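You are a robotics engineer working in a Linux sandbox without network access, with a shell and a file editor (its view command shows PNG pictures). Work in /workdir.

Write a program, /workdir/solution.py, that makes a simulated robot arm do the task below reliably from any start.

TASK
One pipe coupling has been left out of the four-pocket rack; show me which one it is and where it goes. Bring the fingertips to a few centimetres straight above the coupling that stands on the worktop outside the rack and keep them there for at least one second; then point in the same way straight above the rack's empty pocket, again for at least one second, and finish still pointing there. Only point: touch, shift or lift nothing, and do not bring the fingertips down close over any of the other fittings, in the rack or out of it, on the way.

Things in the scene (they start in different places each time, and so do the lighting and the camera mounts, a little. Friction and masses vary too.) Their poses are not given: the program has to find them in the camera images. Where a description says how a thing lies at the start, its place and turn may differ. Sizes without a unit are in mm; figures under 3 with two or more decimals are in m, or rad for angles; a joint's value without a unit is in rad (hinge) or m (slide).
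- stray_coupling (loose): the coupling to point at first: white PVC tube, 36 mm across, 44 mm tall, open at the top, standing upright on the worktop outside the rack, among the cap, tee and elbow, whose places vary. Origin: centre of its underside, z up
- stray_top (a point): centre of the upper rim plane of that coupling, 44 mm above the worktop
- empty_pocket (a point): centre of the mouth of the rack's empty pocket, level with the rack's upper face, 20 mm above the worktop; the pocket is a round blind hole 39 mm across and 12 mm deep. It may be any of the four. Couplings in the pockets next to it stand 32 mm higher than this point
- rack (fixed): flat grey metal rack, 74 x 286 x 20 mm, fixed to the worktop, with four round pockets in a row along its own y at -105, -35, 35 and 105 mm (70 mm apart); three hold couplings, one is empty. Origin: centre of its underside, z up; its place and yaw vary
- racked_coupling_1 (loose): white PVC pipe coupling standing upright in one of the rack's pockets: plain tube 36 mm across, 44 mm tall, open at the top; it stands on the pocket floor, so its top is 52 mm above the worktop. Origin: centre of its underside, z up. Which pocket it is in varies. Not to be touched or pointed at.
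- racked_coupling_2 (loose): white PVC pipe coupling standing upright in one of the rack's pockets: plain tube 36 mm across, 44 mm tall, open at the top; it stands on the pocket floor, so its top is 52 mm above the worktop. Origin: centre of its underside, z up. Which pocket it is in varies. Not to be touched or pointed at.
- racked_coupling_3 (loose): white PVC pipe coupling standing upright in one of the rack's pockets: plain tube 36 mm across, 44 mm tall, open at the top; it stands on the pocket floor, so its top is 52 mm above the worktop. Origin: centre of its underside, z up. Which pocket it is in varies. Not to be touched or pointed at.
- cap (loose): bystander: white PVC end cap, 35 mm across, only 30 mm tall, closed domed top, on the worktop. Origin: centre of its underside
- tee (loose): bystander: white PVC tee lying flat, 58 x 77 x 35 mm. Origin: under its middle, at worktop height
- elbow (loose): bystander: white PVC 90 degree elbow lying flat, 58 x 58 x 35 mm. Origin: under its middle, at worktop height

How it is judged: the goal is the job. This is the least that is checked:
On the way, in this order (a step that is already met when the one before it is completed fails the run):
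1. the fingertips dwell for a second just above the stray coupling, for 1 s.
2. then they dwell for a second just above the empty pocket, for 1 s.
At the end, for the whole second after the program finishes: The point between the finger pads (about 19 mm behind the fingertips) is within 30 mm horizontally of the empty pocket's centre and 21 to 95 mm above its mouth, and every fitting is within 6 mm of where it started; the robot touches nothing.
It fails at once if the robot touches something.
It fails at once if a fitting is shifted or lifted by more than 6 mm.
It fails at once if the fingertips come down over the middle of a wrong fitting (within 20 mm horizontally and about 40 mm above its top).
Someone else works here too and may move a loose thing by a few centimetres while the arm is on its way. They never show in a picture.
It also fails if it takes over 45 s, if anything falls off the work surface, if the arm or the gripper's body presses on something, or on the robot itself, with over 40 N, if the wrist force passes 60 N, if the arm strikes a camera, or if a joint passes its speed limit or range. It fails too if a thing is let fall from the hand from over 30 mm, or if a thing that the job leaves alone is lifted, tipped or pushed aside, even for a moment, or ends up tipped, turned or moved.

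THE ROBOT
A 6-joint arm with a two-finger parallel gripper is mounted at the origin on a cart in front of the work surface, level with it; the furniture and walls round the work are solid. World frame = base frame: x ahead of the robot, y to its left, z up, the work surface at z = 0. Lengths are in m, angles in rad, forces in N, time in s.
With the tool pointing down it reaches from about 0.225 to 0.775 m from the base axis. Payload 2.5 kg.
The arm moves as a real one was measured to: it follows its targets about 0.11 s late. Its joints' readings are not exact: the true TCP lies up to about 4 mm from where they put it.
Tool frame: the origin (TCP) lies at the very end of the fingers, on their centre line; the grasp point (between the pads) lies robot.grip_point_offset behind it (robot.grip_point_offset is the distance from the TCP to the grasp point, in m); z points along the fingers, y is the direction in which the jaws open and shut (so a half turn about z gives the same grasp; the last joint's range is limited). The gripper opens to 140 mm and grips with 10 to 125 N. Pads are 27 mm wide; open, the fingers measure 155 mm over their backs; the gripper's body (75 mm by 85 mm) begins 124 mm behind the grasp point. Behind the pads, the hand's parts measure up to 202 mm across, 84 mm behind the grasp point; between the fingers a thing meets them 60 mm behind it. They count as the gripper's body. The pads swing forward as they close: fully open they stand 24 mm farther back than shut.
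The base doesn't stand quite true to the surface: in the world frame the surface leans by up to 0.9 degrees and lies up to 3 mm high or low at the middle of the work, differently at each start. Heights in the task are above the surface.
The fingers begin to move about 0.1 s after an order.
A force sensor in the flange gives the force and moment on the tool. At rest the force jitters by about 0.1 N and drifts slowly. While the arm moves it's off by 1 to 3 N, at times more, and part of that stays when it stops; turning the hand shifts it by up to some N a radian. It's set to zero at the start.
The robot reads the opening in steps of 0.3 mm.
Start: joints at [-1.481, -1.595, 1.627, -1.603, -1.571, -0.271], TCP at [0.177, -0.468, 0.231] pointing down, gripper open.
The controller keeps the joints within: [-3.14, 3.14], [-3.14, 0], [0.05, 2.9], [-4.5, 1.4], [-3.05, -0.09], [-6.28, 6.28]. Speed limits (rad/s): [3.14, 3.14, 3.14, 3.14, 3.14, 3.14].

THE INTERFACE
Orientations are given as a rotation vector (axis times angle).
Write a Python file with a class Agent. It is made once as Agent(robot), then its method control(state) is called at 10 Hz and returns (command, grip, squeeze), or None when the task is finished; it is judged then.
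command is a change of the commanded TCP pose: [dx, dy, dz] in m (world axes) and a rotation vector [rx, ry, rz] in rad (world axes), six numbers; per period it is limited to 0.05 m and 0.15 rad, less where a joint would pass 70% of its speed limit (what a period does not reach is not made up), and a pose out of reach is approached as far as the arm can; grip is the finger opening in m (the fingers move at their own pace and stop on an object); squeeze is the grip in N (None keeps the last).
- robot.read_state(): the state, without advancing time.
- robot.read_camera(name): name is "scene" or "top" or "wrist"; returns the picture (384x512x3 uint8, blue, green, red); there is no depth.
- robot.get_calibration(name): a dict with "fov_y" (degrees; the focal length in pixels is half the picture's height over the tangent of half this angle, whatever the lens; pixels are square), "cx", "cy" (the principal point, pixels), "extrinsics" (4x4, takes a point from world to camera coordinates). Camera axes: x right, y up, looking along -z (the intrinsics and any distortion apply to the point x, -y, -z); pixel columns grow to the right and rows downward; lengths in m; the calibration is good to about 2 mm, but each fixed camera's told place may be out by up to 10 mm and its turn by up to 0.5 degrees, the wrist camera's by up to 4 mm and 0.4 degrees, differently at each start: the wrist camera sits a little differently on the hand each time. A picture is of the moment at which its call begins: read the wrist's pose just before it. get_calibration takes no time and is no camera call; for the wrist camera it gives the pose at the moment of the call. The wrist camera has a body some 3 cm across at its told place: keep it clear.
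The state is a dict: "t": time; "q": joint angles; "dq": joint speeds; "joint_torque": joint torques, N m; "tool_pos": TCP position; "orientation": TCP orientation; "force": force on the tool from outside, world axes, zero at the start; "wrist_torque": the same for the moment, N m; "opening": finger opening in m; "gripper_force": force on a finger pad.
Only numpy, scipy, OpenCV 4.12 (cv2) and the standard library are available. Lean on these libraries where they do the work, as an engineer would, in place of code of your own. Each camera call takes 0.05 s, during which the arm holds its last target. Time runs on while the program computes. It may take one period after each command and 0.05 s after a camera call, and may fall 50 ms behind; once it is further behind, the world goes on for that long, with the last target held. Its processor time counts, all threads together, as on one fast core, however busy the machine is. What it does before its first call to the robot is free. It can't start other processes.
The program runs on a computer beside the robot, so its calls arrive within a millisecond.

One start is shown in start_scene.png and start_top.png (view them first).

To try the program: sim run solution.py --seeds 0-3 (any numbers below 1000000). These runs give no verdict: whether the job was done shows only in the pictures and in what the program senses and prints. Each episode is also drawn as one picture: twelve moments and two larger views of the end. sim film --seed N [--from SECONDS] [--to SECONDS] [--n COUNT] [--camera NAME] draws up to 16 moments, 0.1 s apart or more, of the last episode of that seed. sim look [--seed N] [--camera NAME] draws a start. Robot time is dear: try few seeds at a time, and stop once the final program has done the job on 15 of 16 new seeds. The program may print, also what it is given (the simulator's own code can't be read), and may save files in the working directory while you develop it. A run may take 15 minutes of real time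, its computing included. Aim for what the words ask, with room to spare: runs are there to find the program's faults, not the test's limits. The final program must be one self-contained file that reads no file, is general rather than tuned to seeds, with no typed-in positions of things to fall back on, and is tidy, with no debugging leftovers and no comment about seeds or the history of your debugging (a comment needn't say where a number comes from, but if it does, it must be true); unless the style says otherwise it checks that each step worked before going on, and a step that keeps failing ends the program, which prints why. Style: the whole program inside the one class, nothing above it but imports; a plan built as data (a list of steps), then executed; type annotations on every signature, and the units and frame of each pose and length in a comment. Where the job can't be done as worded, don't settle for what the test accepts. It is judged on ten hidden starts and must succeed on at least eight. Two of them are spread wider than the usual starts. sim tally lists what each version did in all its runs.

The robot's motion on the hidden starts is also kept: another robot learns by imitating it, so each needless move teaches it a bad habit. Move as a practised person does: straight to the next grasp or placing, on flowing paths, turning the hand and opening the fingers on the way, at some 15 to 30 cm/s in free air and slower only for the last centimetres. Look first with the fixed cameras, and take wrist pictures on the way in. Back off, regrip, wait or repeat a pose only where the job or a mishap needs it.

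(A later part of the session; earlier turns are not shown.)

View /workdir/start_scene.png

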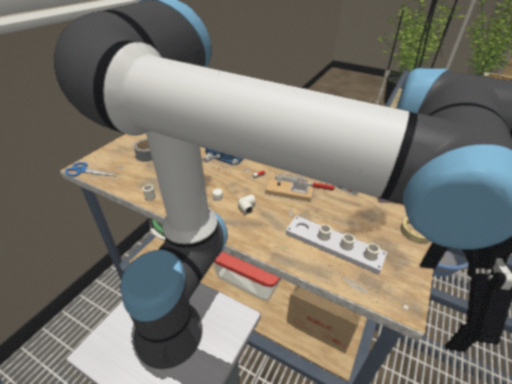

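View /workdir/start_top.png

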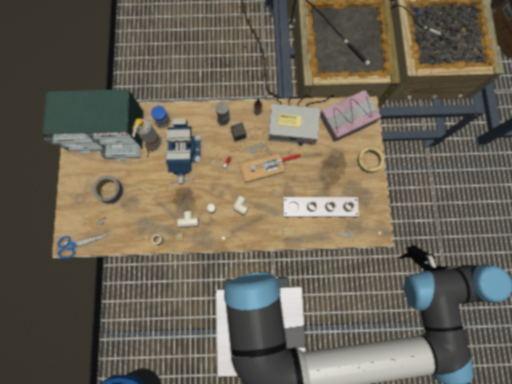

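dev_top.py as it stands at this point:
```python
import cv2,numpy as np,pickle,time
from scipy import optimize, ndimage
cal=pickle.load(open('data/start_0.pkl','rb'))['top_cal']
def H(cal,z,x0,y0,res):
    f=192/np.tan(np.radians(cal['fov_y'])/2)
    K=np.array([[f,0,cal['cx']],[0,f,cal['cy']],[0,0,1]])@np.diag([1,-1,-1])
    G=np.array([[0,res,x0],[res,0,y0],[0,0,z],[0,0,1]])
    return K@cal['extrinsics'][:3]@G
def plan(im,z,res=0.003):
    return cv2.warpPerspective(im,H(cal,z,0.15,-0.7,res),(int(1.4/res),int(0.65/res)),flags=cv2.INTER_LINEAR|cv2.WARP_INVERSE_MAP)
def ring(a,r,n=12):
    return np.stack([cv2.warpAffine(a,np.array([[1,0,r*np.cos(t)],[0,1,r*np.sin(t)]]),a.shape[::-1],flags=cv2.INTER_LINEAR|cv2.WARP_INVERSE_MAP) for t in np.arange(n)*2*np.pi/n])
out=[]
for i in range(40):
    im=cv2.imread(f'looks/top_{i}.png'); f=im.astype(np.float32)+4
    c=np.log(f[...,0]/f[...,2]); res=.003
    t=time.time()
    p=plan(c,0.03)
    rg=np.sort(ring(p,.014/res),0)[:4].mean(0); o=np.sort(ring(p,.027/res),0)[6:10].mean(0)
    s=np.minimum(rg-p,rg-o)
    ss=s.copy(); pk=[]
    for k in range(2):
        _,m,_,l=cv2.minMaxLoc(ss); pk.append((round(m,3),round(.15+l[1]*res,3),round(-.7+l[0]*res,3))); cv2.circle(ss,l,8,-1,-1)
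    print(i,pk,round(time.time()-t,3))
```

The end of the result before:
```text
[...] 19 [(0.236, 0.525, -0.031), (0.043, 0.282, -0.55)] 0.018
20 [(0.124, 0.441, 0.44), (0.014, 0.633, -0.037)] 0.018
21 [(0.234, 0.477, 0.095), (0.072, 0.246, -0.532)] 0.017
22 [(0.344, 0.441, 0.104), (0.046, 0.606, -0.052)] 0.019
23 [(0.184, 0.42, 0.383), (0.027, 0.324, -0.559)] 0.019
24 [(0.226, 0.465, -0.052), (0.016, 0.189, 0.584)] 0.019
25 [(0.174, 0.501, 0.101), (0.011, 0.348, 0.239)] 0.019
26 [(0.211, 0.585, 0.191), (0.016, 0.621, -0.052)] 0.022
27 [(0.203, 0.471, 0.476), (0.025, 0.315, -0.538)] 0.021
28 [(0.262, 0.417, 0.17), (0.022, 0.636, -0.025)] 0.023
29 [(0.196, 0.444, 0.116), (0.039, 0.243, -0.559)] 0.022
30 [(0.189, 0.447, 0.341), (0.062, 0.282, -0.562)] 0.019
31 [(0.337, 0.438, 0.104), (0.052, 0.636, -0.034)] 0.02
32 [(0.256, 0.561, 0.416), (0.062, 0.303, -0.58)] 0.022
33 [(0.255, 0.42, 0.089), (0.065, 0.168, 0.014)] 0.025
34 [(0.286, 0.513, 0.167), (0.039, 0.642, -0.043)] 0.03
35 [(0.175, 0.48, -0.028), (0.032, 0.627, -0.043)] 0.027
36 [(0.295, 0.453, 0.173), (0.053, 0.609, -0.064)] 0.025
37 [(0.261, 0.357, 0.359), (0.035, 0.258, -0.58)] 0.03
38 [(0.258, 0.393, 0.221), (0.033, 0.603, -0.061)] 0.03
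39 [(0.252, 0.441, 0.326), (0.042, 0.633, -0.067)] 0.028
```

```bash
cd /workdir; cat > probe2.py <<'E'
import numpy as np, cv2, pickle, os
from scipy.spatial.transform import Rotation as R
def H(cal,z,x0,y0,res):
    f=192/np.tan(np.radians(cal['fov_y'])/2)
    K=np.array([[f,0,cal['cx']],[0,f,cal['cy']],[0,0,1]])@np.diag([1,-1,-1])
    return K@cal['extrinsics'][:3]@np.array([[0,res,x0],[res,0,y0],[0,0,z],[0,0,1]])
def plan(im,cal,z,res):
    return cv2.warpPerspective(im,H(cal,z,0.15,-0.7,res),(int(1.4/res),int(0.65/res)),flags=cv2.INTER_LINEAR|cv2.WARP_INVERSE_MAP)
def ring(a,r,n=12):
    return np.stack([cv2.warpAffine(a,np.array([[1,0,r*np.cos(t)],[0,1,r*np.sin(t)]]),a.shape[::-1],flags=cv2.INTER_LINEAR|cv2.WARP_INVERSE_MAP) for t in np.arange(n)*2*np.pi/n])
class Agent:
    def __init__(s,r):
        s.r=r; s.g=None; s.log=[]; s.st=[]
    def control(s,st):
        if s.g is None: s.g=s.run(st)
        s.st.append(st)
        return next(s.g,None)
    def run(s,st):
        im=s.r.read_camera('top'); cal=s.r.get_calibration('top')
        f=im.astype(np.float32)+4; c=np.log(f[...,0]/f[...,2]); res=.003
        p=plan(c,cal,.03,res)
        rg=np.sort(ring(p,.014/res),0)[:4].mean(0); o=np.sort(ring(p,.027/res),0)[6:10].mean(0)
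        l=cv2.minMaxLoc(np.minimum(rg-p,rg-o))[3]; stray=np.array([.15+l[1]*res,-.7+l[0]*res,.084])
        p=plan(c,cal,.02,res); wood=np.median(p[60:160,100:400])
        m=cv2.morphologyEx((p>wood+.25).astype(np.uint8),cv2.MORPH_OPEN,np.ones((13,13)))
        rs=[cv2.minAreaRect(k) for k in cv2.findContours(m,cv2.RETR_LIST,cv2.CHAIN_APPROX_NONE)[0]]
        rc=min(rs,key=lambda r:abs(max(r[1])*res-.286)+abs(min(r[1])*res-.074))
        a=np.radians(rc[2]+(90 if rc[1][0]<rc[1][1] else 0)); ax=np.array([np.sin(a),np.cos(a)]); ce=np.array([.15+rc[0][1]*res,-.7+rc[0][0]*res])
        g=plan(np.log(f.mean(2)),cal,.04,res)
        ps=[ce+ax*k for k in(-.105,-.035,.035,.105)]
        sd=[cv2.getRectSubPix(g,(11,11),((q[1]+.7)/res,(q[0]-.15)/res)).std() for q in ps]
        pk=np.r_[ps[int(np.argmin(sd))],.06]; print(stray,pk,sd)
        cur=st['tool_pos'].copy(); rot=(R.from_rotvec([np.pi,0,0])*R.from_rotvec(st['orientation']).inv()).as_rotvec()
        for leg,(goal,every) in enumerate(((stray,1),(pk,3))):
            u=np.linspace(0,1,200)[:,None]
            P1=cur+[0,0,.1] if leg else cur+(goal-cur)*[.5,.4,0]; P2=goal+[0,0,.11]
            B=(1-u)**3*cur+3*u*(1-u)**2*P1+3*u*u*(1-u)*P2+u**3*goal
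            L=np.r_[0,np.cumsum(np.linalg.norm(np.diff(B,axis=0),axis=1))]; n=int(L[-1]/.018)+2; pf=0
            for k in range(1,n+6):
                if k%every==0:
                    cw=s.r.get_calibration('wrist'); s0=s.r.read_state(); s.log.append((leg,s0,cw,s.r.read_camera('wrist')))
                t=min(k/n,1); fr=t*t*(3-2*t); nx=np.array([np.interp(fr*L[-1],L,B[:,j]) for j in range(3)])
                yield np.r_[nx-cur,rot*(fr-pf)*(leg==0)],0.0,20
                cur=nx; pf=fr
        pickle.dump(dict(top=im,cal=cal,log=s.log,st=s.st,stray=stray,pk=pk,ps=ps),open('data/fly_%d.pkl'%len(os.listdir('data')),'wb'))
E
sim run probe2.py --seeds 20; sim run probe2.py --seeds 12;sim run probe2.py --seeds 23; ls data
```

```text
seed 20: ran (16.25 s)
  peaks (forces smoothed over 0.04 s; joint_speed as a share of its limit): {'wrist_N': 2.3, 'joint_speed': 0.23}
  printed:
    [0.426 0.407 0.084] [ 0.42801158 -0.37446733  0.06      ] [np.float32(0.11740995), np.float32(0.118205965), np.float32(0.11664095), np.float32(0.15528929)]
seed 20 drawn, picture: /workdir/pics/film_2_20.png
1 run
seed 12: ran (13.8 s)
  peaks (forces smoothed over 0.04 s; joint_speed as a share of its limit): {'wrist_N': 2.21, 'joint_speed': 0.23}
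  printed:
    [0.423 0.356 0.084] [ 0.45606563 -0.08875893  0.06      ] [np.float32(0.18269666), np.float32(0.15747736), np.float32(0.049190708), np.float32(0.12598422)]
seed 12 drawn, picture: /workdir/pics/film_3_12.png
1 run
seed 23: ran (13.8 s)
  peaks (forces smoothed over 0.04 s; joint_speed as a share of its limit): {'wrist_N': 2.27, 'joint_speed': 0.23}
  printed:
    [0.423 0.356 0.084] [ 0.44863881 -0.10695555  0.06      ] [np.float32(0.15072279), np.float32(0.13932832), np.float32(0.12226438), np.float32(0.12264293)]
seed 23 drawn, picture: /workdir/pics/film_4_23.png
1 run
fly_1.pkl
fly_2.pkl
fly_3.pkl
start_0.pkl
```

View /workdir/pics/film_2_20.png

```bash
cd /workdir; python3 -c "
import cv2,numpy as np,pickle
np.set_printoptions(precision=3,suppress=True)
rows=[];rc=[]
for n in (1,2,3):
    d=pickle.load(open(f'data/fly_{n}.pkl','rb')); L=d['log']
    a=[l for l in L if l[0]==0]; b=[l for l in L if l[0]==1]
    sel=[a[int(len(a)*f)] for f in (.3,.5,.65,.78,.99)]+[b[int(len(b)*f)] for f in (.4,.65,.99)]
    ims=[l[3] for l in sel]
    rows+=[np.hstack(ims[:4]),np.hstack(ims[4:])]
    if n==2:
        for s,s2 in zip(d['st'][20:35],d['st'][21:]): print(round(s['t'],3),s['tool_pos'],s['dq'][0].round(3),s['opening'])
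        for l in a[20:30]+b[2:5]: print(l[1]['t'],l[1]['dq'][0])
        for s in d['st'][-25:]: print(round(s['t'],3),s['tool_pos'],s['dq'][0].round(3),s['opening'])
m=np.vstack(rows); cv2.imwrite('m.png',m)
f=m.astype(np.float32)+4; c=np.log(f[...,0]/f[...,2]); cv2.imwrite('m2.png',np.clip((c+.55)/.7*255,0,255).astype(np.uint8))
"
```

View /workdir/m.png

View /workdir/m2.png

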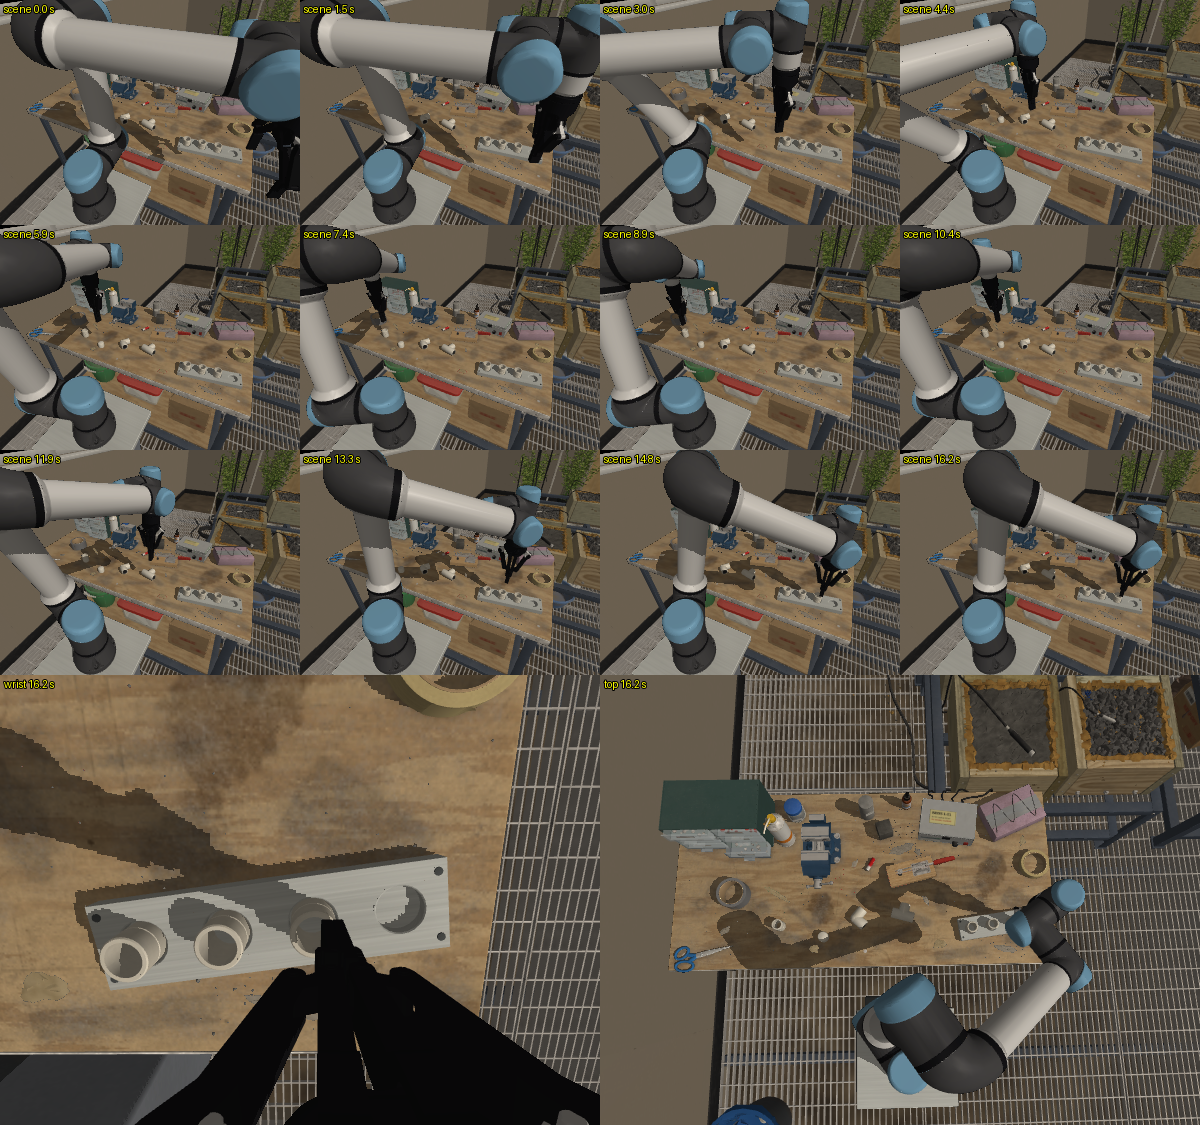

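```text
3.05 [ 0.268 -0.199  0.224] 0.443 0.0
3.2 [ 0.275 -0.175  0.222] 0.489 0.0
3.35 [ 0.283 -0.151  0.221] 0.533 0.0
3.5 [ 0.29  -0.126  0.219] 0.572 0.0
3.65 [ 0.297 -0.101  0.217] 0.607 0.0
3.8 [ 0.305 -0.076  0.215] 0.631 0.0
3.95 [ 0.312 -0.051  0.213] 0.645 0.0
4.1 [ 0.32  -0.026  0.21 ] 0.648 0.0
4.25 [ 0.327 -0.001  0.207] 0.639 0.0
4.4 [0.334 0.024 0.204] 0.62 0.0
4.55 [0.341 0.049 0.201] 0.593 0.0
4.7 [0.348 0.074 0.198] 0.56 0.0
4.85 [0.355 0.098 0.194] 0.523 0.0
5.0 [0.361 0.122 0.191] 0.484 0.0
5.15 [0.368 0.145 0.186] 0.445 0.0
3.05 0.4429912636222808
3.2 0.4891320284429545
3.35 0.532503746312493
3.5 0.572481178779466
3.65 0.6066223992569181
3.8 0.6308892766421696
3.95 0.6448255874802262
4.1 0.6475678265766726
4.25 0.6386890589493237
4.4 0.6198030611235795
9.35 -0.3152669517175675
9.7 -0.4533188233361976
10.05 -0.5448730689751131
9.7 [0.431 0.25  0.145] -0.453 0.0
9.85 [0.433 0.225 0.148] -0.376 -0.0
9.95 [0.435 0.204 0.15 ] -0.503 0.0
10.05 [0.436 0.18  0.151] -0.545 0.0
10.2 [0.438 0.152 0.151] -0.426 -0.0
10.3 [0.44  0.129 0.15 ] -0.549 0.0
10.4 [0.442 0.105 0.149] -0.568 0.0
10.55 [0.444 0.077 0.146] -0.418 -0.0
10.65 [0.446 0.055 0.143] -0.515 0.0
10.75 [0.447 0.033 0.138] -0.508 0.0
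10.9 [0.449 0.007 0.132] -0.348 -0.0
11.0 [ 0.451 -0.011  0.127] -0.408 0.0
11.1 [ 0.452 -0.03   0.12 ] -0.377 0.0
11.25 [ 0.453 -0.049  0.111] -0.232 0.0
11.35 [ 0.454 -0.061  0.103] -0.245 0.0
11.45 [ 0.455 -0.073  0.093] -0.191 0.0
11.6 [ 0.456 -0.082  0.082] -0.08 0.0
11.7 [ 0.456 -0.086  0.074] -0.057 0.0
11.8 [ 0.456 -0.088  0.067] -0.023 0.0
11.95 [ 0.456 -0.089  0.062] -0.003 0.0
12.05 [ 0.456 -0.089  0.06 ] -0.0 0.0
12.15 [ 0.456 -0.089  0.06 ] -0.0 0.0
12.3 [ 0.456 -0.089  0.06 ] 0.0 0.0
12.4 [ 0.456 -0.089  0.06 ] -0.001 0.0
12.5 [ 0.456 -0.089  0.06 ] 0.0 0.0
```

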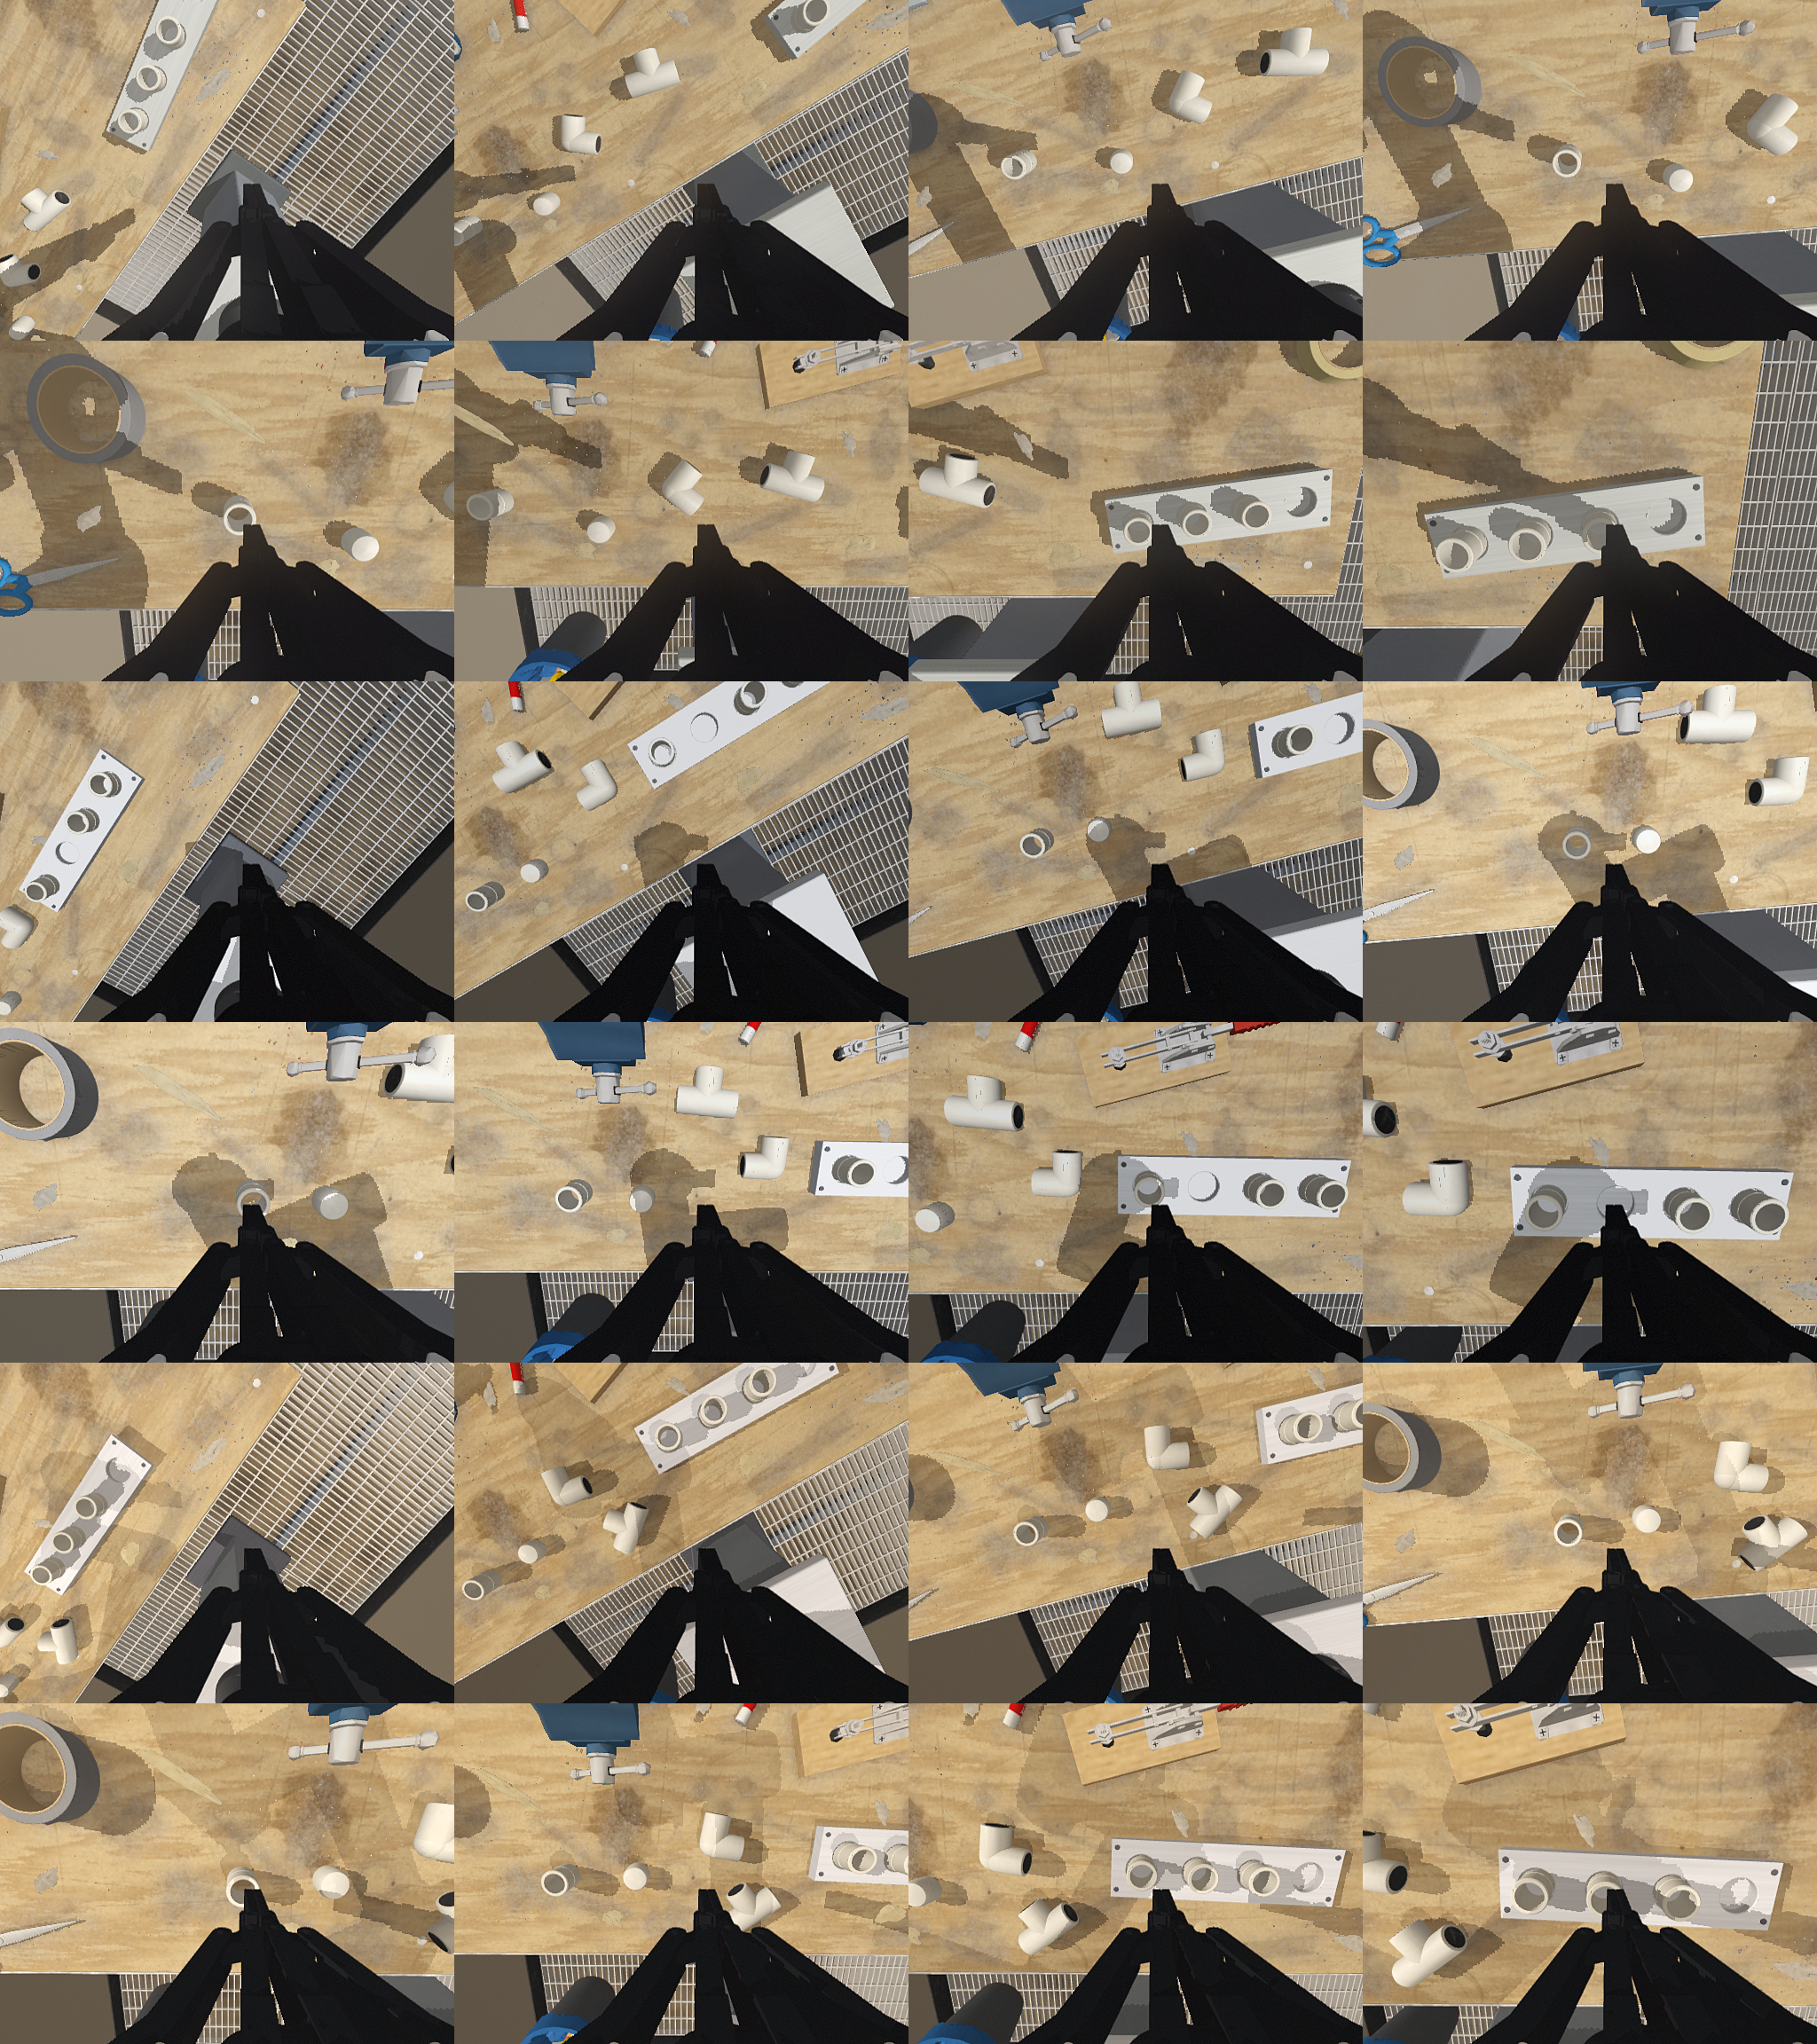

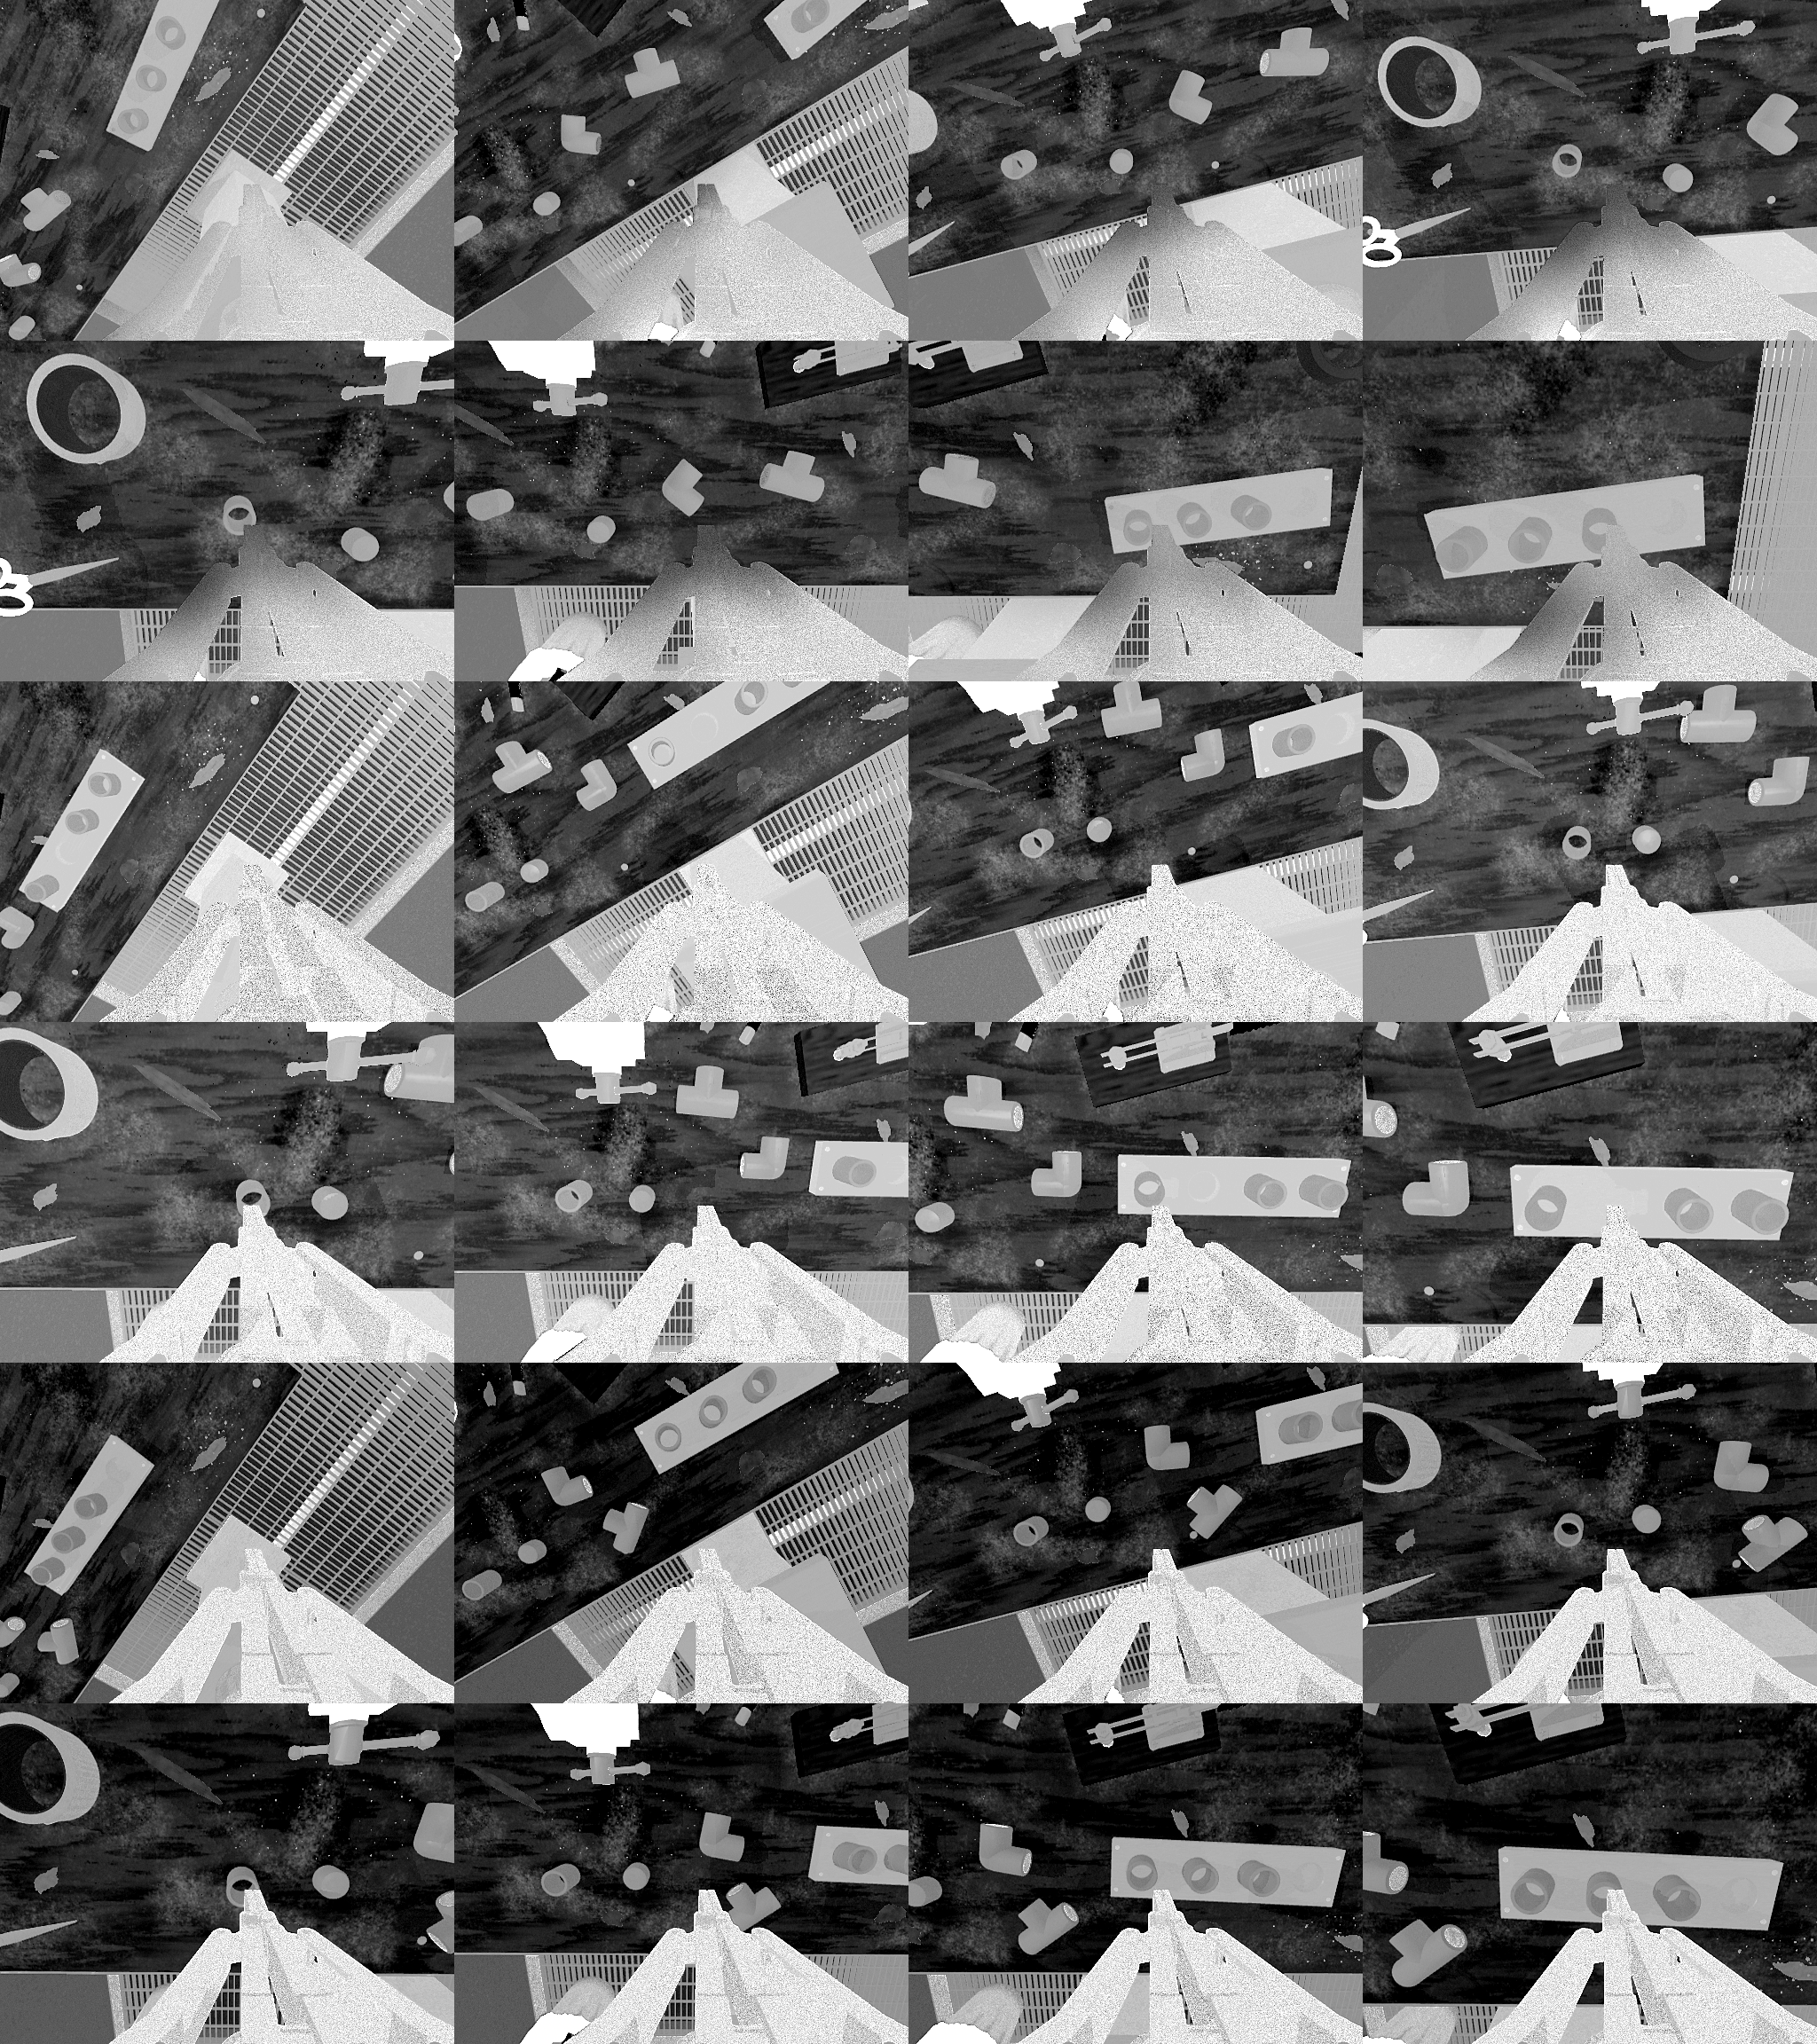

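```bash
cd /workdir; python3 -c "
import cv2,numpy as np,pickle
from dev_top import H
d=pickle.load(open('data/start_0.pkl','rb'))
cv2.imwrite('m2.png',cv2.resize(d['top'][70:220,40:240],None,fx=6,fy=6,interpolation=cv2.INTER_CUBIC))
" >/dev/null; sim film --seed 20 --from 6.5 --to 9.5 --n 4 --camera scene
```

View /workdir/m2.png

```text
picture: /workdir/pics/part_0_20.png
```

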